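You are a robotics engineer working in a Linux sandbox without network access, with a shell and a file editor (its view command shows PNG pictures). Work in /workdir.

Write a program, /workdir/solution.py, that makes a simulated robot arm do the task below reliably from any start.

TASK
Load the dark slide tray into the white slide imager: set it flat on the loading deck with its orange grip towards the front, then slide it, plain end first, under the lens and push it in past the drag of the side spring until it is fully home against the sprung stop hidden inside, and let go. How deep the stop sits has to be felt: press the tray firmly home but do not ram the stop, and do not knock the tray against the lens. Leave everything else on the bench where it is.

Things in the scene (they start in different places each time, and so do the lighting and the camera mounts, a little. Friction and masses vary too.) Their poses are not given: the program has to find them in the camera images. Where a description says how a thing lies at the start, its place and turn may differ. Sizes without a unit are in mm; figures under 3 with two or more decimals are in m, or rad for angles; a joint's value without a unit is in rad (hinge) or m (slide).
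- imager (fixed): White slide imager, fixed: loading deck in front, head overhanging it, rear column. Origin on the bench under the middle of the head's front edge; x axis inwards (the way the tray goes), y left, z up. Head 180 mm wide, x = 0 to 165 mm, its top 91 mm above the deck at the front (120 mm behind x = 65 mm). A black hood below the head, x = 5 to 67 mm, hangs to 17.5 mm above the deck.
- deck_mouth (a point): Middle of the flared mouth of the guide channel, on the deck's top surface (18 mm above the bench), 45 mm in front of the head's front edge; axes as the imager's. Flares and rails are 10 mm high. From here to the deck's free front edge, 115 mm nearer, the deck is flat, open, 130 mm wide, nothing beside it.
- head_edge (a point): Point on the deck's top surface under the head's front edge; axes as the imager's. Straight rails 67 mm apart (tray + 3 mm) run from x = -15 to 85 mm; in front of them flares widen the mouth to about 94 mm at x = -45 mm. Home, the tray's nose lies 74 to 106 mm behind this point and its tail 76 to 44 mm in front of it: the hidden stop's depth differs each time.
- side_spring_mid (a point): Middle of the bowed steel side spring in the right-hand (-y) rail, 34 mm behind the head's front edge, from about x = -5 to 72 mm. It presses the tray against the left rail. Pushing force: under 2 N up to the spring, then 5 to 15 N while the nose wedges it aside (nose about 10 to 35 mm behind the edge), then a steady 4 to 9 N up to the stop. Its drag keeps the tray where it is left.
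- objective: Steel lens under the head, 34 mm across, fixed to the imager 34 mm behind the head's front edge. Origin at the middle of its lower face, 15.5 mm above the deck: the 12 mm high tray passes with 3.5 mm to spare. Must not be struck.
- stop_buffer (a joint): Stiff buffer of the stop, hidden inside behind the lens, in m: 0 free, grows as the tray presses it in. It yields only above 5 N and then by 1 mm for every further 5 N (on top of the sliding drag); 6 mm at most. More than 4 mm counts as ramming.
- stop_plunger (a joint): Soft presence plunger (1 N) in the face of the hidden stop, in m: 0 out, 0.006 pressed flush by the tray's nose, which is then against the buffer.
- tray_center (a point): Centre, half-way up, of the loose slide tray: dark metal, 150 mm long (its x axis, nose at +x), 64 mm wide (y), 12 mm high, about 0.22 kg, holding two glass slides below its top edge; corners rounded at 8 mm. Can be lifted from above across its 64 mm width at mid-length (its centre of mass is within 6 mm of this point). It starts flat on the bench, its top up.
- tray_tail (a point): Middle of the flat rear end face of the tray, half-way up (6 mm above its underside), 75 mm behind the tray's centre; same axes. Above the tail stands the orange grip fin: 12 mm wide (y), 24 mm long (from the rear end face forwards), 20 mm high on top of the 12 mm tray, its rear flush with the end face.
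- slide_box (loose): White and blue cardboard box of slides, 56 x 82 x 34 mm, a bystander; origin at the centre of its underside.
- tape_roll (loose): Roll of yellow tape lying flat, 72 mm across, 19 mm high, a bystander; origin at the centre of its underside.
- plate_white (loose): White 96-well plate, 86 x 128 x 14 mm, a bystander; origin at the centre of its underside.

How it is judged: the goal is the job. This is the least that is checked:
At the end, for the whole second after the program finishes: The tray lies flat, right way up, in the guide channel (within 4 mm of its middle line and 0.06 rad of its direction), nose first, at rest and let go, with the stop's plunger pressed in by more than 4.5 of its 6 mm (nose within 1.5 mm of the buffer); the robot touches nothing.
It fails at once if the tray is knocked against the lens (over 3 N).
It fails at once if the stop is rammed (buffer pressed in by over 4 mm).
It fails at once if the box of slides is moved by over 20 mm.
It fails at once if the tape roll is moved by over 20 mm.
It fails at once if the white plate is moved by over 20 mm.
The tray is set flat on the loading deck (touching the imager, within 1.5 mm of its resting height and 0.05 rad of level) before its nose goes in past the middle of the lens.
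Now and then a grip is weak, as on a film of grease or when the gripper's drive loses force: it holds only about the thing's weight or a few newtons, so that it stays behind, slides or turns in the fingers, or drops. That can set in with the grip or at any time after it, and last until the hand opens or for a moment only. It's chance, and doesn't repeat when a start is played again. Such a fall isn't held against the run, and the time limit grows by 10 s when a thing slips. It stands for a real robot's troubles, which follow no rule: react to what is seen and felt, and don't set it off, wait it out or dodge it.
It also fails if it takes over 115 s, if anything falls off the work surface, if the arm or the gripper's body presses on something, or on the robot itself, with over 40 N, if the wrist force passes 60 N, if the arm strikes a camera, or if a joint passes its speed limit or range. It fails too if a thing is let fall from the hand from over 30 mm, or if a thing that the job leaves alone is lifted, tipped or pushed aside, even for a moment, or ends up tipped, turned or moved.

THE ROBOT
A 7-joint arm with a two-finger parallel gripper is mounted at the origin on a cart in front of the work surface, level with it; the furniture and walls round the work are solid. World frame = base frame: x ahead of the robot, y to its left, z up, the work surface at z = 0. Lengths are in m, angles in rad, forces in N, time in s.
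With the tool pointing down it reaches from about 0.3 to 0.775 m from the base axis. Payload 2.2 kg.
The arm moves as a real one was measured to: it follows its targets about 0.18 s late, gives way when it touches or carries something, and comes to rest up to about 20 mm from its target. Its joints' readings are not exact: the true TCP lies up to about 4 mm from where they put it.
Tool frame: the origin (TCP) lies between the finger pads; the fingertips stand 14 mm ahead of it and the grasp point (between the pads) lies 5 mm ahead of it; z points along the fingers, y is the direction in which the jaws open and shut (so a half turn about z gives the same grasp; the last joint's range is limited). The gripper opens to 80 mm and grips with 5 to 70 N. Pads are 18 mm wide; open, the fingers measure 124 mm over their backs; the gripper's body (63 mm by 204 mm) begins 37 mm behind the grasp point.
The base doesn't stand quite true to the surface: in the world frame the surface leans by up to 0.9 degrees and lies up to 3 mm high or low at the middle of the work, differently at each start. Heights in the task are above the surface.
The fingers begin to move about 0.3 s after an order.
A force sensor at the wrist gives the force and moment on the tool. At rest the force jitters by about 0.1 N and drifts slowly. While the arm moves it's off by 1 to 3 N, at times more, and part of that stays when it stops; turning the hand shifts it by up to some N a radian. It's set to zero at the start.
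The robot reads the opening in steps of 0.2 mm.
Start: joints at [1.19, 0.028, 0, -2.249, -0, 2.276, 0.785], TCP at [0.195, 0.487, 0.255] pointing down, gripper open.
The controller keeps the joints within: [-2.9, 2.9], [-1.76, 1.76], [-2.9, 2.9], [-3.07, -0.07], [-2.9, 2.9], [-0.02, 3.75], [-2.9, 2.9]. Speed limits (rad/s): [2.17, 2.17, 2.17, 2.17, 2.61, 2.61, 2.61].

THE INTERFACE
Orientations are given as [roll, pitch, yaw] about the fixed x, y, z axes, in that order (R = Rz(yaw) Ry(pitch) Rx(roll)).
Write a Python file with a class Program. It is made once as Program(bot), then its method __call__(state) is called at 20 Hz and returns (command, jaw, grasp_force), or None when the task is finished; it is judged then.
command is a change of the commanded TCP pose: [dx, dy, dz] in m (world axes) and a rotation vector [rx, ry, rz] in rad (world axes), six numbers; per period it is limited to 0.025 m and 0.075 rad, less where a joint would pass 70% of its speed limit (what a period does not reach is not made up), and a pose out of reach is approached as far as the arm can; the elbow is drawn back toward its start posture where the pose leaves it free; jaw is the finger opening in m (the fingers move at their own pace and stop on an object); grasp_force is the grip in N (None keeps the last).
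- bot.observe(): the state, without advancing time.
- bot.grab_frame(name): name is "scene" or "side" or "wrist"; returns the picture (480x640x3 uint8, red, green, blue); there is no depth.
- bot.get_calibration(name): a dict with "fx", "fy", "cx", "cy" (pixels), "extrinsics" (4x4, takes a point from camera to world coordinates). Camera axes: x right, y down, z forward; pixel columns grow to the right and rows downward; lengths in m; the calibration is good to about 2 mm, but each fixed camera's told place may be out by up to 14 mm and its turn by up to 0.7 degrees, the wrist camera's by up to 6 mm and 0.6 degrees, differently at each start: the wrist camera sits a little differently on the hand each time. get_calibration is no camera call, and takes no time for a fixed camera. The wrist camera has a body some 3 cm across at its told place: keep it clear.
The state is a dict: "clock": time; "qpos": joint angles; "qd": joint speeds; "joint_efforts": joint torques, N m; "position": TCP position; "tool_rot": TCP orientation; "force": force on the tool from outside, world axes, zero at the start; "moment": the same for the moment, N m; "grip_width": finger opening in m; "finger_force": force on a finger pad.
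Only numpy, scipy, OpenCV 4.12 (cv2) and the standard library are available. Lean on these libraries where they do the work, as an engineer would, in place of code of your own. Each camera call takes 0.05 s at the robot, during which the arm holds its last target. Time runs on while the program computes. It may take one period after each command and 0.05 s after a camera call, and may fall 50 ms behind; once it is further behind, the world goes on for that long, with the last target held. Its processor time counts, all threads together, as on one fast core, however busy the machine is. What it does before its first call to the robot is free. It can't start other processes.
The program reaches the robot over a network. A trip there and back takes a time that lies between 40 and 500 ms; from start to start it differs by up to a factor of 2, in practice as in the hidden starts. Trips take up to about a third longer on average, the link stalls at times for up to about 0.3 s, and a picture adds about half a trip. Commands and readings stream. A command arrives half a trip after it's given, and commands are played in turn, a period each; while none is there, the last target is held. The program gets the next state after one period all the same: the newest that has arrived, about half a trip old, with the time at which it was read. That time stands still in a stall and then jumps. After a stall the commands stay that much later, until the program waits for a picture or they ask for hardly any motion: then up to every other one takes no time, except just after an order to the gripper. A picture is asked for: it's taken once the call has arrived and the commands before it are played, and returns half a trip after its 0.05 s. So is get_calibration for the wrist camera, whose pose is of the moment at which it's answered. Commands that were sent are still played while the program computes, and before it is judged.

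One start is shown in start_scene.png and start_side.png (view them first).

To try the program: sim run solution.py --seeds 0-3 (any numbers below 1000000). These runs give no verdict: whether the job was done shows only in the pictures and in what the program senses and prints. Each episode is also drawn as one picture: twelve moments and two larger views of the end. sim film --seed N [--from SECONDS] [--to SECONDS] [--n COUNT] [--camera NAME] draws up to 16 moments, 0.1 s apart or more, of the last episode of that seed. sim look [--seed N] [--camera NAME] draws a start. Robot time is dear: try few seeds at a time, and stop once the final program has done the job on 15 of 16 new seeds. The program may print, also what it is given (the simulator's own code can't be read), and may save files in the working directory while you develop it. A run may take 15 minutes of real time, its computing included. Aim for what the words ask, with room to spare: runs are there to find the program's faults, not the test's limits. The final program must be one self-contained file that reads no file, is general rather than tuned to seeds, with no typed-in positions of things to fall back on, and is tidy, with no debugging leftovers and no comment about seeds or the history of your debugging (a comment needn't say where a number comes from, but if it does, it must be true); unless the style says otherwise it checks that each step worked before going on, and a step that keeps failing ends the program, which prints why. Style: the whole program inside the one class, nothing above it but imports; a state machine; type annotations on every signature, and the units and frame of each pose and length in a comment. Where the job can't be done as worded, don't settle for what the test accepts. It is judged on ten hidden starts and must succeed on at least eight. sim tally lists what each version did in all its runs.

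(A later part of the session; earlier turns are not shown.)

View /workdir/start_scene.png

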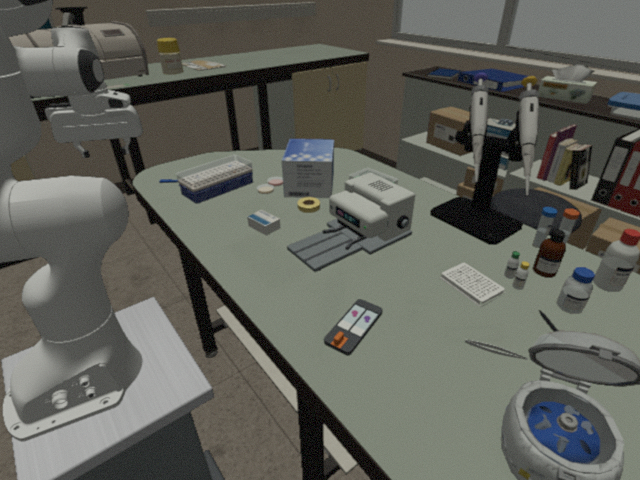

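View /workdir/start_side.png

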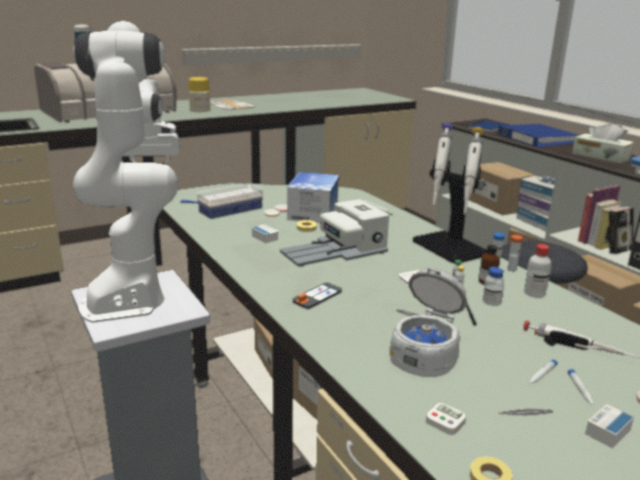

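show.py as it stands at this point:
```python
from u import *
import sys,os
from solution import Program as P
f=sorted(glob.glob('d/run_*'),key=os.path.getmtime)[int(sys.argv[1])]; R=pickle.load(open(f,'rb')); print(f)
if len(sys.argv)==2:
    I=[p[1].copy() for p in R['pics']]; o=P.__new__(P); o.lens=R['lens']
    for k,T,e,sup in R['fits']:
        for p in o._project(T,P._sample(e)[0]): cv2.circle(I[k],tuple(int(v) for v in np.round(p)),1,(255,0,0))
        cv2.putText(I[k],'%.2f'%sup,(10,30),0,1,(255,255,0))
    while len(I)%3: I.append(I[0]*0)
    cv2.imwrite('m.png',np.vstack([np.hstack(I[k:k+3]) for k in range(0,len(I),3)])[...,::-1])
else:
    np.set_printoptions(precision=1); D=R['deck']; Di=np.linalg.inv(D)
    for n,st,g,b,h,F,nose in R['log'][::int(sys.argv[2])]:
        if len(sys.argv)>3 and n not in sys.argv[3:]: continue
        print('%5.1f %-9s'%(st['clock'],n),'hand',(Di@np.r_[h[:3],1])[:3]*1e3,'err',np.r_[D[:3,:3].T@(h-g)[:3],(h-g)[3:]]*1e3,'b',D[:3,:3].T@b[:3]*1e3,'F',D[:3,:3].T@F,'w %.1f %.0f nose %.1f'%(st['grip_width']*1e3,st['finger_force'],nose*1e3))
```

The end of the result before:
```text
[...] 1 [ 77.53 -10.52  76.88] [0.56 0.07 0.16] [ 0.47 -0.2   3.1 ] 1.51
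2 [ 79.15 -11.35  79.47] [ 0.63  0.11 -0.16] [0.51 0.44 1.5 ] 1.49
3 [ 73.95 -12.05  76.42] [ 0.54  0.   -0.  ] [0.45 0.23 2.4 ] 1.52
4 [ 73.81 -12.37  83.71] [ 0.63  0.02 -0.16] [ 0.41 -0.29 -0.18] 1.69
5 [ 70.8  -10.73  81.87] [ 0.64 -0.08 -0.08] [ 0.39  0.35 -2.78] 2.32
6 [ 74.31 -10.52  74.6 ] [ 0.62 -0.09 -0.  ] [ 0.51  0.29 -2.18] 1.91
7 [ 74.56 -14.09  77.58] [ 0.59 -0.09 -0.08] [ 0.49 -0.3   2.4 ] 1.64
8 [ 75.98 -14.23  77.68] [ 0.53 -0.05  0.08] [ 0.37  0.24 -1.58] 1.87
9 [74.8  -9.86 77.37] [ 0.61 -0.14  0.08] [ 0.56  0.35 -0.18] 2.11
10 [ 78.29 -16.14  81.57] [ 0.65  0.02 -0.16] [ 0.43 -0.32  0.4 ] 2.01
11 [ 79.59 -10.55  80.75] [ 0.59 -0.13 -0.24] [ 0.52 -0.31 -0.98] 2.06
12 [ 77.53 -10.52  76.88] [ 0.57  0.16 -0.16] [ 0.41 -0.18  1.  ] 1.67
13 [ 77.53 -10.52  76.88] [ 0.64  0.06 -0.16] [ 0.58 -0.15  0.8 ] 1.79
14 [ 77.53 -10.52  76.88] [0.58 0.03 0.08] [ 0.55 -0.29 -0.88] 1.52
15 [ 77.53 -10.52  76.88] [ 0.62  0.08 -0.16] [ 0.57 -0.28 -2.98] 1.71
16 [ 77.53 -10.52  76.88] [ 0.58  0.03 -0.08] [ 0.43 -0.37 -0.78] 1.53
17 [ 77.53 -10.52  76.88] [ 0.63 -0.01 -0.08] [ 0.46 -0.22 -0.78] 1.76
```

```bash
cd /workdir; python mkdev.py; sim run dev.py --seeds 0; python show.py -1; python show.py -1 6 grasp carry set_down line_up push verify
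```

View /workdir/m.png

```text
seed 0: ran (70.19 s, 1.07 s of it while the program computed)
  peaks (forces smoothed over 0.04 s; joint_speed as a share of its limit): {'wrist_N': 18.56, 'joint_speed': 0.43}
  printed:
    0.0 ['calibrate'] tray/deck [0. 0. 0. 0. 0. 0.] held [0. 0. 0.]
          fit 1.00 [-0.7  0.   0.8 -0.  -0.  -8.1]
    0.7 ['survey', 'view_deck'] tray/deck [-268.4  285.4   -6.     0.     0.   660. ] held [0. 0. 0.]
          fit 1.00 [-4.3  1.3 -0.7 -0.9 -9.7 10. ]
    5.4 ['view_tray'] tray/deck [-277.8  290.3   -4.3    0.     0.   710. ] held [0. 0. 0.]
          fit 1.00 [  0.2   0.1   5.1 -14.   -7.  -20.2]
    11.1 ['grasp'] tray/deck [-279.2  264.6    0.8  -14.    -7.   752.3] held [0. 0. 0.]
    20.0 ['carry'] tray/deck [-279.2  264.6    0.8  -14.    -7.   752.3] held [-0. -0. -5.]
          fit 0.86 [-3.9  0.1 -0.1  8.1 -1.6 -7.3]
          fit 0.86 [-0.   0.  -0.   8.9 -1.9 -7.3]
    25.8 ['set_down'] tray/deck [-279.2  264.6    0.8  -14.    -7.   752.3] held [ 3.9 -0.  -5.1]
    30.1 ['withdraw'] tray/deck [-115.1    0.5   16.5    0.5   -4.3    0.2] held [ 3.9 -0.  -5.1]
    31.0 ['view_tray'] tray/deck [-115.1    0.5   16.5    0.5   -4.3    0.2] held [ 3.9 -0.  -5.1]
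          fit 0.98 [ -0.5   0.6   2.3 -10.2  -2.2   0.2]
    32.1 ['line_up'] tray/deck [-113.5   -2.6   16.   -10.2   -2.2  -10.4] held [ 3.9 -0.  -5.1]
    39.1 ['push'] tray/deck [-113.5   -2.6   16.   -10.2   -2.2  -10.4] held [ 3.9 -0.  -5.1]
    Stop felt at 104 mm with 11.3 N; drag 2.2 N.
    49.9 ['verify'] tray/deck [29.3 -0.  12.   0.   0.   0. ] held [ 3.9 -0.  -5.1]
          fit 0.26 [-23.6  -1.6   9.8 -47.2 175.4 -83.6]
    52.6 s, verify: the tray did not stay home.
    52.6 ['back_off'] tray/deck [ 13.8  -1.6  21.8 -47.2 175.4 -83.6] held [ 3.9 -0.  -5.1]
          fit 0.35 [  10.8    3.7    2.5   -5.5 -124.6  -23.6]
    55.5 ['line_up'] tray/deck [  22.8    3.7   14.5   -5.5 -124.6  -23.6] held [ 3.9 -0.  -5.1]
    62.2 ['push'] tray/deck [  22.8    3.7   14.5   -5.5 -124.6  -23.6] held [ 3.9 -0.  -5.1]
    Stop felt at 104 mm with 10.8 N; drag 2.2 N.
    65.9 ['verify'] tray/deck [28.9  0.  12.   0.   0.   0. ] held [ 3.9 -0.  -5.1]
          fit 0.33 [  4.3   4.2  -7.5 -64.6 -25.4 -48.8]
    The tray is home: seen with its nose at 113 mm.
    deck [ 0.653 -0.012  0.016  0.     0.    -0.21 ] delay 0.4667
seed 0 drawn, picture: /workdir/pics/film_5_0.png
1 run
d/run_1799219643_4842.pkl
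d/run_1799219643_4842.pkl
 11.4 grasp     hand [-276.6  294.3  131.5] err [ 1.3  5.9 -2.2  2.6 14.1 -3.6] b [5.5 5.3 0.7] F [ -3.9 -10.4  -0.3] w 79.9 0 nose -117.4
 11.8 grasp     hand [-276.5  294.2  131.4] err [  2.7  22.8  -2.2  -5.7   9.5 -31.2] b [4.9 4.3 1.7] F [ -3.9 -10.5  -0.2] w 79.9 0 nose -117.3
 12.1 grasp     hand [-274.6  290.5  130.5] err [  5.1  25.8   0.4  -4.8   0.8 -30.6] b [3.6 3.4 3.2] F [ -3.8 -10.5  -0.4] w 79.9 0 nose -115.4
 12.4 grasp     hand [-270.   278.6  127.3] err [  9.7  13.8  36.5   2.1 -10.2  -4.8] b [-1.8 -5.1  8.8] F [ -3.4 -10.2  -0. ] w 79.9 0 nose -110.9
 12.7 grasp     hand [-273.6  270.8  124.7] err [  6.1   6.   81.    5.9 -20.5   5.3] b [-3.8 -5.1  9. ] F [ -3.3 -10.2   0.4] w 79.9 0 nose -114.5
 12.9 grasp     hand [-283.2  260.3   97.5] err [ -3.5  -4.4  66.7   1.2 -11.6   6. ] b [-2.1 -3.9  8. ] F [ -3.6 -10.9   1. ] w 79.9 0 nose -124.1
 13.3 grasp     hand [-288.1  257.1   48.2] err [ -8.4  -7.7  17.5 -11.4  -6.4   4.6] b [ 0.8 -1.6  1.1] F [ -4.  -10.4   0.1] w 79.9 0 nose -129.1
 13.6 grasp     hand [-288.1  255.9   36.2] err [-8.4 -8.8  5.4 -9.8 -4.7  4.3] b [4.8 3.4 2. ] F [ -3.9 -10.6  -0.4] w 79.9 0 nose -129.0
 13.9 grasp     hand [-285.1  258.6   34.7] err [-5.5 -6.2  3.9 -2.5  0.4  7.8] b [ 7.   5.2 -2. ] F [ -3.6 -10.9   0. ] w 79.9 0 nose -126.0
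 14.2 grasp     hand [-280.9  263.    33.6] err [-1.3 -1.8  2.9  2.   6.2 10.3] b [ 7.3  6.2 -2.6] F [ -3.7 -10.5   0.2] w 79.9 0 nose -121.6
 14.5 grasp     hand [-278.3  264.7   30.2] err [ 1.3 -0.   0.2  5.5  5.5 10.7] b [ 6.9  6.4 -2. ] F [ 0. -0.  0.] w 79.9 0 nose -119.0
 14.8 grasp     hand [-277.5  265.7   29.2] err [2.  0.9 7.3 6.1 5.7 8.6] b [ 5.5  5.5 -1.7] F [ 0.1 -0.   0. ] w 79.9 0 nose -118.2
 15.1 grasp     hand [-278.1  265.9   28.5] err [ 1.3  1.2 17.4  3.4  4.2  1.3] b [ 4.9  5.2 -1.6] F [ 0.  0. -0.] w 79.9 0 nose -118.8
 15.4 grasp     hand [-280.2  264.3   21.6] err [-0.9 -0.3 15.8  1.8 -6.  -4.4] b [ 5.4  5.5 -3.1] F [-0.1 -0.   0.1] w 79.9 0 nose -121.0
 15.7 grasp     hand [-280.8  263.8   10.5] err [-1.5 -0.9  4.8  0.3 -8.8 -7.2] b [ 6.   5.8 -4.8] F [0.2 0.1 0.1] w 79.9 0 nose -121.7
 16.0 grasp     hand [-280.1  264.5    3.7] err [-0.8 -0.1 -2.  -0.5 -5.1 -8.6] b [ 6.5  5.9 -3.2] F [-0.1  0.5 -0.2] w 79.9 0 nose -120.9
 16.3 grasp     hand [-279.6  265.1    2.8] err [-0.3  0.4 -3.   0.1 -2.4 -8.6] b [ 6.5  5.6 -2. ] F [-0.7 -0.4  1.3] w 79.9 1 nose -120.4
 16.6 grasp     hand [-279.5  265.1    2.8] err [-0.2  0.5 -2.9  0.6 -2.2 -7.2] b [ 6.6  5.4 -0.6] F [-1.1 -0.9  2.3] w 79.9 1 nose -120.3
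 16.9 grasp     hand [-278.8  265.7    3.3] err [ 0.5  1.1 -2.5  0.3  1.  -6.1] b [6.4 4.9 0.7] F [-0.2  0.3 -0.1] w 79.9 0 nose -119.6
 17.2 grasp     hand [-278.2  266.     3.6] err [ 1.1  1.3 -2.2 -0.1  2.3 -3.5] b [5.8 4.2 1.7] F [ 0.1  0.1 -0. ] w 79.9 0 nose -118.9
 17.5 grasp     hand [-278.   265.9    3.6] err [ 1.3  1.2 -2.1 -0.4  2.3 -0.5] b [5.1 3.6 2.7] F [ 0.1  0.  -0.1] w 79.9 0 nose -118.8
 17.8 grasp     hand [-278.   265.9    3.6] err [ 1.3  1.3 -2.1 -0.5  2.3  1.2] b [4.5 3.  3.8] F [ 0.  -0.1 -0.3] w 79.9 0 nose -118.8
 18.1 grasp     hand [-278.1  265.9    3.6] err [ 1.3  1.3 -2.1 -0.4  2.2  1.5] b [3.9 2.4 4.8] F [-0.   0.  -0.3] w 79.9 0 nose -118.8
 18.4 grasp     hand [-278.1  266.     3.6] err [ 1.2  1.3 -2.2 -0.2  2.2  0.9] b [3.3 1.7 5.9] F [ 0.1 -0.  -0.2] w 79.9 0 nose -118.9
 18.7 grasp     hand [-278.1  266.     3.7] err [ 1.2  1.4 -2.1 -0.1  2.3  0.2] b [2.7 1.  6.9] F [ 0.  -0.  -0.2] w 79.9 0 nose -118.8
 19.0 grasp     hand [-277.7  266.4    4.5] err [ 1.6  1.7 -1.2 -0.1  3.9 -0.2] b [2.3 0.6 7.3] F [ 0.   0.  -0.3] w 79.9 0 nose -118.5
 19.3 grasp     hand [-277.4  266.7    5.3] err [ 1.9  2.1 -0.4 -0.2  5.4 -0.2] b [2.3 0.6 7.3] F [ 0.2 -0.  -0.2] w 79.9 0 nose -118.1
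 19.6 grasp     hand [-277.2  266.8    5.7] err [ 2.1  2.2 -0.1 -0.3  6.  -0.2] b [2.3 0.6 7.3] F [ 0.1  0.  -0.3] w 79.2 0 nose -118.0
 19.9 grasp     hand [-277.5  267.     5.7] err [ 1.9  2.4 -0.1 -0.3  6.   0. ] b [2.3 0.6 7.3] F [-0.1  0.1 -0.5] w 63.8 30 nose -118.2
 20.2 carry     hand [-277.5  267.     5.7] err [  1.8   2.4 -10.    3.3   7.7   0.1] b [ 1.1 -1.   7.3] F [-0.   0.1 -0.4] w 63.8 30 nose -118.2
 20.5 carry     hand [-277.5  267.     5.7] err [  1.9   2.4 -35.5  12.6  12.4   0. ] b [ 0.5 -1.8  7.2] F [-0.1  0.1 -0.3] w 63.8 30 nose -118.2
 21.3 carry     hand [-277.   266.1   42.3] err [ 1.6  2.  -1.7  8.6  3.7  4.1] b [-0.5 -2.6  7.8] F [ 0.3  0.2 -3.2] w 63.8 30 nose -117.9
 21.6 carry     hand [-278.   265.    41.4] err [-29.2  19.8  -2.6   8.8   0.8 155. ] b [-1.1 -2.7  9.5] F [-0.1  0.7 -2.3] w 63.8 30 nose -118.9
 21.9 carry     hand [-276.9  263.9   41.4] err [-80.9  52.5  -2.7   3.    0.3 406.8] b [-1.3 -3.2 10.6] F [-0.   1.1 -2.2] w 63.8 30 nose -117.8
 22.2 carry     hand [-249.4  238.4   42.5] err [-101.7   57.8   -1.6   -4.2    1.7  521. ] b [ 0.7 -0.5 11.2] F [-1.   1.3 -2.1] w 63.8 30 nose -90.4
 22.5 carry     hand [-195.2  197.    52.5] err [-64.1  27.    8.3  -4.7   6.  329. ] b [2.8 2.5 8. ] F [-1.8  2.2 -2.4] w 63.8 30 nose -36.2
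 23.3 carry     hand [-133.9  167.4   46.8] err [-4.1 11.   2.7  0.1  5.6 29.2] b [4.7 4.3 6.1] F [-2.5  3.8 -2.3] w 63.8 30 nose 25.2
 23.6 carry     hand [-133.7  167.6   47.1] err [-9.4 66.   2.9 -0.   5.6 26.6] b [5.5 4.6 5.1] F [-2.3  3.9 -2.3] w 63.8 30 nose 25.4
 23.9 carry     hand [-127.4  154.1   45.7] err [ -9.5 116.4   1.6   1.5   2.5  -4.8] b [5.  4.4 4.2] F [-2.4  5.1 -2.1] w 63.8 30 nose 31.6
 24.2 carry     hand [-114.6   99.    37.8] err [ -0.5  98.1  -6.3  11.5 -18.  -37.7] b [0.7 3.7 7.4] F [-2.4  5.4 -2.5] w 63.8 30 nose 44.1
 24.5 carry     hand [-107.8   31.6   35.9] err [  6.3  31.6  -8.2  10.2 -24.9 -36.3] b [-2.   1.6  9.4] F [-2.4  3.4 -2.2] w 63.8 30 nose 50.9
 24.8 carry     hand [-110.5    1.6   40.6] err [  3.6   1.6  -3.5  -1.5 -17.5 -21.2] b [-3.7 -0.5 11.9] F [-2.8  3.3 -2. ] w 63.8 30 nose 48.2
 25.1 carry     hand [-115.2    4.2   43.2] err [ -1.1   4.2  -0.9 -11.2  -8.5  -5.5] b [-2.6 -3.2 11.5] F [-2.2  4.2 -2.5] w 63.8 30 nose 43.6
 25.4 carry     hand [-116.8    1.9   45.1] err [ -2.7   1.9   1.  -10.5  -1.4   4.6] b [-1.5 -2.7 11.4] F [-2.2  3.8 -2.4] w 63.8 30 nose 42.1
 25.7 carry     hand [-116.4   -0.3   45.3] err [-2.3 -0.3  1.2 -5.7  1.6 13. ] b [-0.2 -3.8 10.7] F [-2.2  4.  -2.3] w 63.8 30 nose 42.6
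 26.0 set_down  hand [-116.2   -1.3   45.3] err [-2.1 -1.3  1.2 -2.7  2.  19.6] b [-0.1 -3.4 10.7] F [-2.3  3.9 -1.9] w 63.8 30 nose 42.9
 26.3 set_down  hand [-115.9   -2.4   45.2] err [-1.9 -2.4  7.5 -1.7  1.9 22.1] b [ 1.4 -1.9 10.7] F [ 0.1 -0.2 -0.2] w 63.8 30 nose 43.1
 26.6 set_down  hand [-116.    -2.3   45.1] err [-1.9 -2.3 15.1 -2.3  1.4 23.8] b [ 2.  -1.3 10.7] F [ 0.  -0.3 -0.4] w 63.8 30 nose 43.0
 26.9 set_down  hand [-116.4   -1.1   44.6] err [-2.3 -1.1 21.1 -2.5  1.2 12.1] b [ 3.3 -0.8 10.7] F [-0.1 -0.4 -0.4] w 63.8 30 nose 42.6
 27.2 set_down  hand [-117.6   -0.9   38.1] err [-3.5 -0.9 17.1 -1.1  1.   2.9] b [ 4.8 -0.4 10.7] F [ 0.  -0.  -0.4] w 63.8 30 nose 41.4
 27.5 set_down  hand [-118.6   -0.9   33.5] err [-4.5 -0.9 16.4  0.2  0.1 -1.1] b [ 7.3  0.1 10.7] F [ 0.2  0.2 -0.3] w 63.8 30 nose 40.4
 27.8 set_down  hand [-119.1   -1.2   30.6] err [-5.  -1.2 17.3  1.1 -0.2 -2.7] b [ 9.8  0.9 10.7] F [-0.1  0.2 -0.4] w 63.8 30 nose 39.9
 28.1 set_down  hand [-118.4   -1.    27.8] err [-4.3 -1.  18.3  1.3 -0.1 -2.8] b [11.9  1.3 10.7] F [-0.1 -0.  -0.2] w 63.8 30 nose 40.6
 28.4 set_down  hand [-116.4   -0.5   23.9] err [-2.3 -0.5 18.3  1.1 -0.2 -1.6] b [12.9  1.7 10.7] F [-0.2  0.1 -0.2] w 63.8 30 nose 42.6
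 28.7 set_down  hand [-112.9    0.3   21.6] err [ 1.1  0.3 18.   0.3  2.5 -0.3] b [12.2  1.5 10.7] F [-0.2  0.  -0.1] w 63.8 30 nose 46.1
 29.0 set_down  hand [-111.     0.6   21.6] err [ 3.1  0.6 12.5 -0.6  4.6  0.3] b [10.8  1.4 10.7] F [-0.6  0.1  3. ] w 63.8 30 nose 48.0
 29.3 set_down  hand [-110.1    0.8   21.6] err [ 3.9  0.8 12.5 -0.9  6.2  0.3] b [10.8  1.4 10.7] F [-0.9 -0.3  4.8] w 63.8 30 nose 48.9
 29.6 set_down  hand [-110.1    0.8   21.5] err [ 4.   0.8 12.5 -1.1  6.3  0.2] b [10.8  1.4 10.7] F [-1.5 -0.2  6.6] w 63.8 30 nose 49.0
 29.9 set_down  hand [-110.2    0.9   21.3] err [ 3.9  0.9 12.3 -1.4  6.   0.2] b [10.8  1.4 10.7] F [-0.7 -0.2  4.5] w 69.9 0 nose 48.9
 32.5 line_up   hand [-108.2    2.9  134.3] err [ 36.4   2.5  17.1  -9.5 -17.3  -0.3] b [ 1.3 -2.   5.1] F [0.5 0.1 2. ] w 79.9 0 nose 50.9
 32.8 line_up   hand [-108.4    2.8  134.1] err [111.8   2.8  59.4  -9.  -71.   -0.3] b [ 0.8 -2.7  6. ] F [0.5 0.  2. ] w 79.9 0 nose 50.6
 33.1 line_up   hand [-146.5   -0.8  106.2] err [ 82.2  -0.8  36.3   5.  -61.8  -4.7] b [ 0.3 -2.9  6.7] F [1.4 0.3 2.7] w 69.9 0 nose 12.8
 33.4 line_up   hand [-217.     0.4   67.8] err [ 11.6   0.4  -1.5  12.1 -25.4  -0.6] b [-2.6 -3.   7.2] F [0. 0. 0.] w 41.1 0 nose -57.3
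 33.8 line_up   hand [-227.2   -0.8   69.5] err [  1.4  -0.8  20.6   8.5 -15.   -3.1] b [-1.1 -2.6  9. ] F [ 0.3 -0.2  0.4] w 10.2 0 nose -67.3
 34.0 line_up   hand [-227.9   -1.6   70. ] err [ 0.7 -1.6 41.5  5.5 -5.7 -2.6] b [-2.9 -2.   8.4] F [ 0.4 -0.3  1. ] w 0.5 0 nose -67.9
 34.3 line_up   hand [-231.4   -2.9   60. ] err [-6.6 -2.9 32.9  0.3  8.4 -0.9] b [-1.6 -0.9  3.7] F [ 0.1 -0.3  1. ] w 0.5 0 nose -71.2
 34.6 line_up   hand [-236.8   -2.9   37.7] err [-21.7  -2.9  12.8  -1.4   6.7   1.2] b [-0.   0.2 -0.1] F [ 0.  -0.3  0.7] w 0.5 0 nose -76.6
 34.9 line_up   hand [-234.5   -2.4   33. ] err [-27.2  -2.4   9.9   0.3   3.1   1.6] b [ 2.3  1.  -2.9] F [ 0.  -0.   0.8] w 0.5 0 nose -74.3
 35.2 line_up   hand [-223.2    0.6   28.3] err [-17.3   0.6   6.1   0.4   7.8   2.1] b [ 7.5  0.7 -2.3] F [ 0.3 -0.4  0.3] w 0.5 0 nose -63.0
 35.5 line_up   hand [-212.8    2.8   23.4] err [-9.   2.8  3.2  0.6 11.7  1.3] b [ 9.4 -1.  -4. ] F [ 0.1 -0.5  0.6] w 0.5 0 nose -52.6
 35.9 line_up   hand [-205.6    1.6   21.6] err [-1.9  1.6  1.6  0.4 15.2 -5.4] b [ 9.9 -1.7 -3.5] F [-0.1 -0.1  0.5] w 0.5 0 nose -45.2
 36.1 line_up   hand [-201.6   -0.6   18.5] err [  2.   -0.6  -1.4   2.2  10.7 -14.8] b [ 8.8 -1.2 -2.7] F [ 0.  -0.2  0.9] w 0.5 0 nose -41.3
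 36.5 line_up   hand [-200.7   -1.4   18.3] err [  3.   -1.4  -1.6   4.    3.7 -16.8] b [ 7.1 -0.5 -2.3] F [ 0.1 -0.1  0.6] w 0.5 0 nose -40.5
 36.7 line_up   hand [-201.5   -0.7   18. ] err [ 2.1 -0.7 -2.   2.8 -0.3 -9.4] b [ 6.3 -0.2 -0.9] F [-0.1  0.   0.5] w 0.5 0 nose -41.4
 37.0 line_up   hand [-202.     0.3   17.9] err [ 1.6  0.3 -2.1  1.3 -2.1 -1.4] b [ 5.4 -0.4 -0.2] F [ 0.2 -0.1  0.7] w 0.5 0 nose -41.9
 37.4 line_up   hand [-202.1    0.7   17.9] err [ 1.5  0.7 -2.1  0.4 -2.5  2.3] b [ 4.7 -0.8  1. ] F [ 0.2 -0.4  0.8] w 0.5 0 nose -42.0
 37.6 line_up   hand [-202.1    0.6   17.9] err [ 1.6  0.6 -2.1 -0.  -2.6  2.3] b [ 3.9 -1.   2. ] F [ 0.3 -0.5  0.7] w 0.5 0 nose -42.0
 37.9 line_up   hand [-202.     0.4   17.9] err [ 1.6  0.4 -2.1 -0.5 -2.8  0.9] b [ 3.1 -1.2  3. ] F [ 0.2 -0.6  0.9] w 0.5 0 nose -41.9
 38.2 line_up   hand [-202.     0.3   17.9] err [ 1.7  0.3 -2.1 -0.8 -2.9 -0.4] b [ 2.3 -1.3  4. ] F [ 0.2 -0.5  0.8] w 0.5 0 nose -41.9
 38.5 line_up   hand [-201.9    0.2   17.9] err [ 1.7  0.2 -2.1 -1.  -2.9 -0.9] b [ 1.5 -1.4  5. ] F [ 0.3 -0.5  0.8] w 0.5 0 nose -41.9
 38.9 line_up   hand [-201.9    0.2   17.9] err [ 1.7  0.2 -2.1 -1.  -2.9 -0.8] b [ 0.6 -1.5  6.1] F [ 0.4 -0.5  0.7] w 0.5 0 nose -41.9
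 39.1 push      hand [-201.9    0.2   18. ] err [ 0.6  0.2 -2.  -1.1 -2.7 -0.7] b [-0.1 -1.6  7.1] F [0. 0. 0.] w 0.5 0 nose -41.8
 39.5 push      hand [-201.3    0.4   18.8] err [-5.9  0.4 -1.1 -1.6 -0.9 -0.5] b [-0.1 -1.8  7.5] F [-0.2  0.  -0.1] w 0.5 0 nose -41.2
 39.8 push      hand [-200.7    0.5   19.8] err [-12.4   0.5  -0.1  -2.4   1.1  -0.2] b [-0.1 -1.9  7.5] F [-0.1  0.3 -0.1] w 0.5 0 nose -40.6
 40.0 push      hand [-199.8    0.5   20.8] err [-18.5   0.5   0.8  -3.1   2.6   0.9] b [-0.1 -1.9  6.9] F [-0.3  0.4 -0.2] w 0.5 0 nose -39.6
 40.4 push      hand [-194.7    0.8   23. ] err [-20.6   0.8   3.   -1.7   2.5   1.4] b [-0.1 -2.3  5. ] F [-0.8  0.2 -0.6] w 0.5 0 nose -34.6
 40.6 push      hand [-188.5    0.7   25.8] err [-21.4   0.7   5.8   0.3   2.9   1. ] b [-0.1 -2.4  1.8] F [-0.6  0.3 -0.5] w 0.5 0 nose -28.4
 41.0 push      hand [-182.5    0.8   26.7] err [-22.4   0.8   6.7   1.2   3.6   0.8] b [-0.1 -2.7 -1.9] F [-1.1  0.2 -0.4] w 0.5 0 nose -22.3
 41.2 push      hand [-175.3    0.1   24.3] err [-22.3   0.1   4.3   2.    3.6   0.3] b [-0.1 -2.7 -3.6] F [-0.9  0.3  0.3] w 0.5 0 nose -15.1
 41.5 push      hand [-168.3   -0.9   20.4] err [-22.4  -0.9   0.4   3.4   1.8  -0. ] b [-0.1 -1.9 -3.7] F [-0.5  0.4  0.2] w 0.5 0 nose -8.1
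 41.9 push      hand [-160.6   -1.4   18.6] err [-21.8  -1.4  -1.4   4.6   0.4   0. ] b [-0.1 -1.2 -2.8] F [-1.1  0.2  0.2] w 0.5 0 nose -0.5
 42.1 push      hand [-153.4   -1.5   18.4] err [-21.6  -1.5  -1.5   5.3  -0.2   0. ] b [-0.1 -0.4 -2. ] F [-0.7  0.1 -0.2] w 0.5 0 nose 6.7
 42.5 push      hand [-146.4   -1.2   18.5] err [-21.7  -1.2  -1.4   4.7  -0.9  -0.1] b [-0.1  0.2 -1.6] F [-0.6 -0.  -0.5] w 0.5 0 nose 13.7
 42.8 push      hand [-142.    -0.1   18.6] err [-24.4  -0.1  -1.3   3.5  -6.3   1.2] b [-0.1  0.3 -0.9] F [-2.4 -0.   0.1] w 0.5 1 nose 18.0
 43.0 push      hand [-136.7    0.9   18.6] err [-26.2   0.9  -1.3   2.   -8.5   2.2] b [-0.1  0.2 -0.3] F [-3.   0.7  0.1] w 0.5 1 nose 23.3
 43.4 push      hand [-130.3    0.9   18.6] err [-26.8   0.9  -1.3   1.   -6.2   1.6] b [-0.1 -0.1  0.4] F [-3.3  0.5 -0.2] w 0.5 1 nose 29.7
 43.6 push      hand [-122.     0.4   18.6] err [-24.    0.4  -1.4   0.   -0.8  -0.2] b [-0.1  0.1  0.4] F [-2.4  0.4 -1. ] w 0.5 1 nose 38.1
 43.9 push      hand [-116.8    0.8   18.6] err [-22.7   0.8  -1.4  -0.2   1.4  -0.6] b [-0.1 -0.1  0.7] F [-2.4  0.6 -1.3] w 0.5 1 nose 43.3
 44.2 push      hand [-109.9    1.6   18.6] err [-19.6   1.6  -1.4  -0.1   1.9  -0.1] b [-0.1 -0.6  0.7] F [-2.1  0.8 -1.2] w 0.5 1 nose 50.3
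 44.5 push      hand [-107.3    1.7   18.6] err [-20.8   1.7  -1.3   0.    1.4   0.2] b [-0.1 -1.   0.5] F [-2.6  1.  -1.6] w 0.5 1 nose 52.9
 44.8 push      hand [-103.2    1.5   18.6] err [-20.6   1.5  -1.3   0.1   0.4   0.5] b [-0.1 -1.2  0.6] F [-2.5  1.1 -1.4] w 0.5 1 nose 56.9
 45.1 push      hand [-99.4   1.5  18.6] err [-20.7   1.5  -1.4   0.1  -0.1   0.5] b [-0.1 -1.4  0.5] F [-2.1  1.  -1.4] w 0.5 1 nose 60.7
 45.5 push      hand [-95.4   1.7  18.6] err [-20.5   1.7  -1.4  -0.1  -0.2   0.5] b [-0.1 -1.6  0.6] F [-2.3  1.3 -1.4] w 0.5 1 nose 64.8
 45.8 push      hand [-91.5   1.9  18.6] err [-20.4   1.9  -1.4  -0.2   0.2   0.4] b [-0.1 -2.   0.6] F [-2.4  1.6 -1.2] w 0.5 1 nose 68.7
 46.0 push      hand [-87.4   1.9  19. ] err [-20.2   1.9  -1.   -0.3   0.9   0.1] b [-0.1 -2.   0.6] F [-2.3  1.7 -1.1] w 0.5 1 nose 72.7
 46.3 push      hand [-83.4   1.7  19.3] err [-20.1   1.7  -0.6  -0.2   1.5  -0.3] b [-0.1 -2.1  0.6] F [-2.3  1.7 -0.7] w 0.5 1 nose 76.7
 46.6 push      hand [-79.3   1.5  19.6] err [-19.9   1.5  -0.4   0.1   1.4  -0.8] b [-0.1 -1.8  0.2] F [-2.3  1.7 -0.8] w 0.5 1 nose 80.8
 47.0 push      hand [-75.4   1.6  19.6] err [-19.8   1.6  -0.4   0.3   0.8  -0.6] b [-0.1 -1.8  0.3] F [-2.2  1.9 -0.6] w 0.5 1 nose 84.7
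 47.2 push      hand [-71.5   1.8  19.6] err [-19.7   1.8  -0.4   0.5   0.5  -0.3] b [-0.1 -1.8  0.2] F [-2.3  1.9 -0.4] w 0.5 1 nose 88.7
 47.5 push      hand [-67.7   2.   19.6] err [-19.8   2.   -0.4   0.4   0.1  -0. ] b [-0.1 -1.8  0.4] F [-2.3  1.9 -0.2] w 0.5 1 nose 92.4
 47.8 push      hand [-63.8   2.1  19.6] err [-19.8   2.1  -0.4   0.4  -0.    0.1] b [-0.1 -2.1  0.3] F [-2.3  1.7 -0.4] w 0.5 1 nose 96.3
 48.1 push      hand [-60.9   2.1  19.6] err [-20.8   2.1  -0.4   0.7  -2.4   0.3] b [-0.1 -2.1  0.4] F [-2.6  1.8 -0.2] w 0.5 1 nose 99.2
 48.5 push      hand [-57.7   2.2  19.6] err [-21.3   2.2  -0.4   0.6  -3.6   0.6] b [-0.1 -2.4  0.7] F [-3.2  1.8  0.1] w 0.5 1 nose 102.4
 48.7 push      hand [-56.7   2.2  19.7] err [-24.3   2.2  -0.3   1.5  -9.    1.2] b [-0.1 -2.8  1.4] F [-5.4  1.4  1.1] w 0.5 3 nose 103.3
 49.0 push      hand [-56.5   2.1  19.8] err [-27.9   2.1  -0.2   2.1 -14.8   2. ] b [-0.1 -2.9  2.4] F [-7.   1.7  1.8] w 0.5 4 nose 103.4
 49.3 push      hand [-56.    2.1  19.8] err [-27.4   2.1  -0.1   2.3 -17.8   2.4] b [-0.1 -3.2  3.7] F [-9.3  1.7  2.4] w 0.5 5 nose 103.9
 49.6 push      hand [-55.6   2.1  19.9] err [-27.    2.1  -0.1   2.2 -18.4   2.2] b [-0.  -3.4  5. ] F [-11.    1.6   2.5] w 0.5 5 nose 104.3
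 49.9 verify    hand [-55.6   2.1  19.9] err [-26.6   2.1  -0.1   2.2 -18.4   2.1] b [ 6.7 -4.   5.7] F [-11.3   1.6   2.5] w 0.5 5 nose 104.3
 50.2 verify    hand [-55.6   2.1  19.9] err [-10.9   2.1  -1.2   2.2 -18.4   2.1] b [18.9 -4.7  5.2] F [-11.4   1.7   2.5] w 0.5 5 nose 104.3
 50.5 verify    hand [-54.7   2.1  20. ] err [ 15.    2.1  -2.9   1.9 -17.2   1.7] b [25.4 -6.4  6.4] F [-11.4   1.9   2. ] w 0.5 7 nose 105.1
 50.7 verify    hand [-54.6   2.1  20. ] err [ 30.8   2.1  -4.    1.8 -17.    1.6] b [25.8 -6.9  6.7] F [-15.2   1.9   2.5] w 0.5 7 nose 105.3
 51.1 verify    hand [-56.2   2.   19.5] err [ 29.7   2.  -29.3  -4.8   8.7   1.7] b [17.9 -7.8  3.9] F [-10.6   2.2   2.8] w 0.5 3 nose 104.0
 51.5 verify    hand [-57.8  -0.3  20.7] err [ 28.1  -0.3 -68.  -13.6  44.1  -2.1] b [ 5.5 -7.7 -0.3] F [-1.   1.1 -0.8] w 0.5 0 nose 102.9
 51.8 verify    hand [-59.2  -3.2  35.2] err [ 26.7  -3.2 -54.8 -16.7  60.9  -6.6] b [ 4.7 -7.4 -0.4] F [-0.   0.1 -1. ] w 0.5 0 nose 101.8
 52.0 verify    hand [-78.3  -6.5  85. ] err [  7.6  -6.5  -4.9 -11.4  36.8  -6.3] b [ 4.7 -7.4 -0.4] F [-0.5 -0.  -1.1] w 0.5 0 nose 82.3
 55.5 line_up   hand [-103.4    1.6   82.2] err [ 4.1  1.6 -7.3 -6.3 18.  -3.4] b [ 0.7 -0.7 -1. ] F [-0.   0.2  0.3] w 0.5 0 nose 57.0
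 55.8 line_up   hand [-103.4    1.6   82.2] err [-5.2  1.6  4.8 -6.3 18.  -3.4] b [-1.9 -1.8  3.6] F [-0.1  0.4 -0.4] w 0.5 0 nose 57.0
 56.1 line_up   hand [-104.3    1.3   81.7] err [-11.9   1.3  11.8  -5.   13.4  -3.5] b [-1.8 -2.4  4.5] F [ 0.   0.4 -0.3] w 0.5 0 nose 56.1
 56.4 line_up   hand [-104.9   -0.4   79.6] err [-12.6  -0.4   9.6  -2.4   7.3  -5.6] b [-1.8 -2.4  4.5] F [-0.1  0.1 -0.6] w 0.5 0 nose 55.3
 56.7 line_up   hand [-101.9   -0.6   73.9] err [-9.6 -0.6 12.3 -0.3  2.9 -6.6] b [ 4.3 -1.9  2.1] F [-0.   0.2  0.2] w 0.5 0 nose 58.2
 57.0 line_up   hand [-101.1   -0.5   73.8] err [-8.8 -0.5 37.5 -0.3  3.2 -6.5] b [ 6.8 -1.9  2.4] F [-0.4  0.   0.3] w 0.5 0 nose 59.0
 57.3 line_up   hand [-97.7   0.2  63.6] err [-6.   0.2 35.8  3.  -6.7 -6.1] b [ 8.9 -2.   1.4] F [-0.2  0.2  0.4] w 0.5 0 nose 62.3
 57.6 line_up   hand [-96.3   0.1  38.9] err [-12.4   0.1  12.8   7.8 -21.1  -5.2] b [ 9.3 -1.9 -3.7] F [-0.1 -0.1 -0.2] w 0.5 0 nose 63.5
 57.9 line_up   hand [-92.1   0.5  28.2] err [-18.    0.5   4.4   7.3 -16.7  -5.5] b [10.9 -2.3 -2. ] F [-0.2  0.   0. ] w 0.5 0 nose 67.8
 58.2 line_up   hand [-83.6   0.1  24.8] err [-13.3   0.1   1.9   4.7  -4.6  -9.2] b [12.1 -2.3 -2.9] F [-0.2  0.1  0.3] w 0.5 0 nose 76.5
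 58.5 line_up   hand [-72.1  -0.6  23.2] err [ -3.7  -0.6   2.1   2.5   6.8 -14.5] b [13.  -2.  -2.6] F [-0.2  0.2  0.5] w 0.5 0 nose 88.1
 58.8 line_up   hand [-66.8  -0.8  20.9] err [  0.6  -0.8   1.    2.3  10.7 -12.1] b [11.2 -1.5 -1.8] F [-0.4  0.3 -0.1] w 0.5 0 nose 93.5
 59.1 line_up   hand [-63.9  -1.1  19.4] err [ 3.4 -1.1 -0.5  2.8 12.4 -4.4] b [ 9.5 -1.  -1.9] F [-0.3  0.4 -0.1] w 0.5 0 nose 96.4
 59.4 line_up   hand [-63.8  -0.6  18.4] err [ 3.5 -0.6 -1.6  1.9 11.1  1.5] b [ 7.8 -0.8 -0.6] F [-0.2  0.2 -0.1] w 0.5 0 nose 96.5
 59.7 line_up   hand [-64.    0.1  18.3] err [ 3.3  0.1 -1.6  0.7 10.7  3.9] b [ 6.2 -0.8 -0.1] F [-0.   0.1 -0. ] w 0.5 0 nose 96.3
 60.0 line_up   hand [-64.2   0.1  18.2] err [ 3.1  0.1 -1.7  0.5  9.5  3.9] b [ 4.7 -0.9  0.9] F [0.6 0.1 0.2] w 0.5 0 nose 96.1
 60.3 line_up   hand [-64.4   0.1  18.2] err [ 2.9  0.1 -1.8  1.   6.6  3.9] b [ 3.3 -1.   1.7] F [1.  0.2 0.6] w 0.5 0 nose 95.8
 60.6 line_up   hand [-64.7   0.1  18.1] err [ 2.6  0.1 -1.8  1.5  3.7  3.9] b [ 2.  -1.   2.6] F [1.  0.2 0.8] w 0.5 1 nose 95.5
 60.9 line_up   hand [-64.8   0.1  18.1] err [ 2.5  0.1 -1.9  1.6  2.6  3.8] b [ 0.8 -1.1  3.5] F [1.3 0.  1. ] w 0.5 1 nose 95.4
 61.2 line_up   hand [-65.1   0.1  18.1] err [ 2.2  0.1 -1.9  1.9  0.6  3.8] b [-0.3 -1.1  4.4] F [ 1.3 -0.1  1.1] w 0.5 1 nose 95.0
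 61.5 line_up   hand [-65.7   0.1  18.1] err [ 1.6  0.1 -1.8  2.3 -2.4  3.8] b [-1.1 -1.2  5.4] F [ 0.9 -0.2  0.9] w 0.5 0 nose 94.4
 61.8 line_up   hand [-66.    0.1  18.2] err [ 1.4  0.1 -1.8  2.4 -3.9  3.8] b [-1.7 -1.2  6.2] F [ 0.6 -0.   0.3] w 0.5 0 nose 94.1
 62.1 line_up   hand [-66.    0.2  18.2] err [ 1.3  0.2 -1.7  2.2 -4.1  3.8] b [-2.4 -1.3  7.1] F [0.3 0.1 0. ] w 0.5 0 nose 94.1
 62.4 push      hand [-65.9   0.4  18.4] err [-1.2  0.4 -1.5  1.8 -3.9  4. ] b [-2.6 -1.5  7.9] F [-0.1  0.1 -0.1] w 0.5 0 nose 94.1
 62.7 push      hand [-65.5   0.5  19.2] err [-4.6  0.5 -0.7  1.4 -2.5  3.8] b [-2.6 -1.7  8.2] F [-0.2  0.   0. ] w 0.5 0 nose 94.5
 63.0 push      hand [-64.9  -0.2  20.2] err [-7.9 -0.2  0.2  0.7 -1.1  1.7] b [-2.6 -1.6  8. ] F [-0.3  0.1 -0.1] w 0.5 0 nose 95.2
 63.3 push      hand [-64.5  -1.2  20.6] err [-11.3  -1.2   0.7   0.3  -0.4  -0.7] b [-2.6 -0.8  7.8] F [-0.2  0.1  0.3] w 0.5 0 nose 95.6
 63.6 push      hand [-63.2  -1.5  21.5] err [-13.9  -1.5   1.5  -0.1   0.9  -1.8] b [-2.6  0.   7.1] F [-0.3  0.1  0.2] w 0.5 0 nose 96.9
 63.9 push      hand [-60.3  -0.8  23.8] err [-14.9  -0.8   3.8  -0.2   1.3  -1.7] b [-2.6  0.2  4.9] F [-0.1 -0.  -0.3] w 0.5 0 nose 99.8
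 64.2 push      hand [-57.8  -0.2  25.9] err [-16.2  -0.2   5.9  -0.1   0.7  -1.9] b [-2.6  0.5  2.1] F [-0.3  0.1  0.1] w 0.5 0 nose 102.3
 64.5 push      hand [-56.9  -0.2  26.1] err [-19.1  -0.2   6.1   0.8  -4.2  -2.3] b [-2.6  0.3 -0.3] F [-2.3 -0.4  2.2] w 0.5 1 nose 103.2
 64.8 push      hand [-56.7  -0.2  26.1] err [-22.8  -0.2   6.2   2.  -10.4  -2.6] b [-2.6  0.1 -1. ] F [-4.7 -0.7  4.3] w 0.5 3 nose 103.3
 65.1 push      hand [-56.5  -0.3  26.2] err [-25.9  -0.3   6.2   2.4 -14.5  -3. ] b [-2.6 -0.3 -0.7] F [-7.4 -0.9  6.3] w 0.5 4 nose 103.4
 65.4 push      hand [-56.2  -0.3  26.2] err [-25.5  -0.3   6.3   2.2 -15.8  -2.6] b [-2.6 -0.7 -0.2] F [-9.6 -1.1  7.6] w 0.5 5 nose 103.7
 65.6 push      hand [-56.   -0.3  26.2] err [-25.3  -0.3   6.3   1.9 -15.8  -1.3] b [-2.6 -0.9  0.5] F [-11.1  -1.    8. ] w 0.5 5 nose 103.9
 66.0 verify    hand [-56.   -0.3  26.2] err [-23.6  -0.3   6.1   1.8 -15.9   0.7] b [ 6.7 -0.9 -1.7] F [-10.8  -0.9   7.8] w 0.5 5 nose 103.9
 66.3 verify    hand [-56.   -0.3  26.2] err [ -4.   -0.3   4.7   1.8 -15.9   0.9] b [17.4 -0.9 -3.6] F [-10.7  -0.8   7.8] w 0.5 5 nose 103.9
 66.6 verify    hand [-55.   -0.3  26.2] err [ 21.7  -0.3   3.    1.6 -14.7   1.6] b [21.3 -0.6 -7.6] F [-12.3  -0.9   7.8] w 0.5 7 nose 104.9
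 66.9 verify    hand [-55.1  -0.3  26.1] err [ 31.   -0.3   0.8   1.3 -13.7   1.8] b [20.8 -0.6 -8.5] F [-15.1  -1.6  10.1] w 0.5 7 nose 104.8
 67.2 verify    hand [-57.9  -0.1  21. ] err [ 28.3  -0.1 -44.1  -7.6  20.4   2.6] b [  8.3  -0.5 -15.1] F [-4.2 -0.1  3.8] w 0.5 0 nose 102.5
 67.5 verify    hand [-59.5  -0.2  18.3] err [ 26.7  -0.2 -71.7 -13.9  45.1   2.5] b [  1.9  -0.4 -16.7] F [-0.5  0.   5. ] w 0.5 1 nose 101.2
 67.8 verify    hand [-67.3  -0.2  31.3] err [ 18.8  -0.2 -58.7 -14.   44.    4.8] b [  1.9  -0.4 -16.7] F [ 0.2 -0.1 -0.9] w 0.5 0 nose 93.4
```

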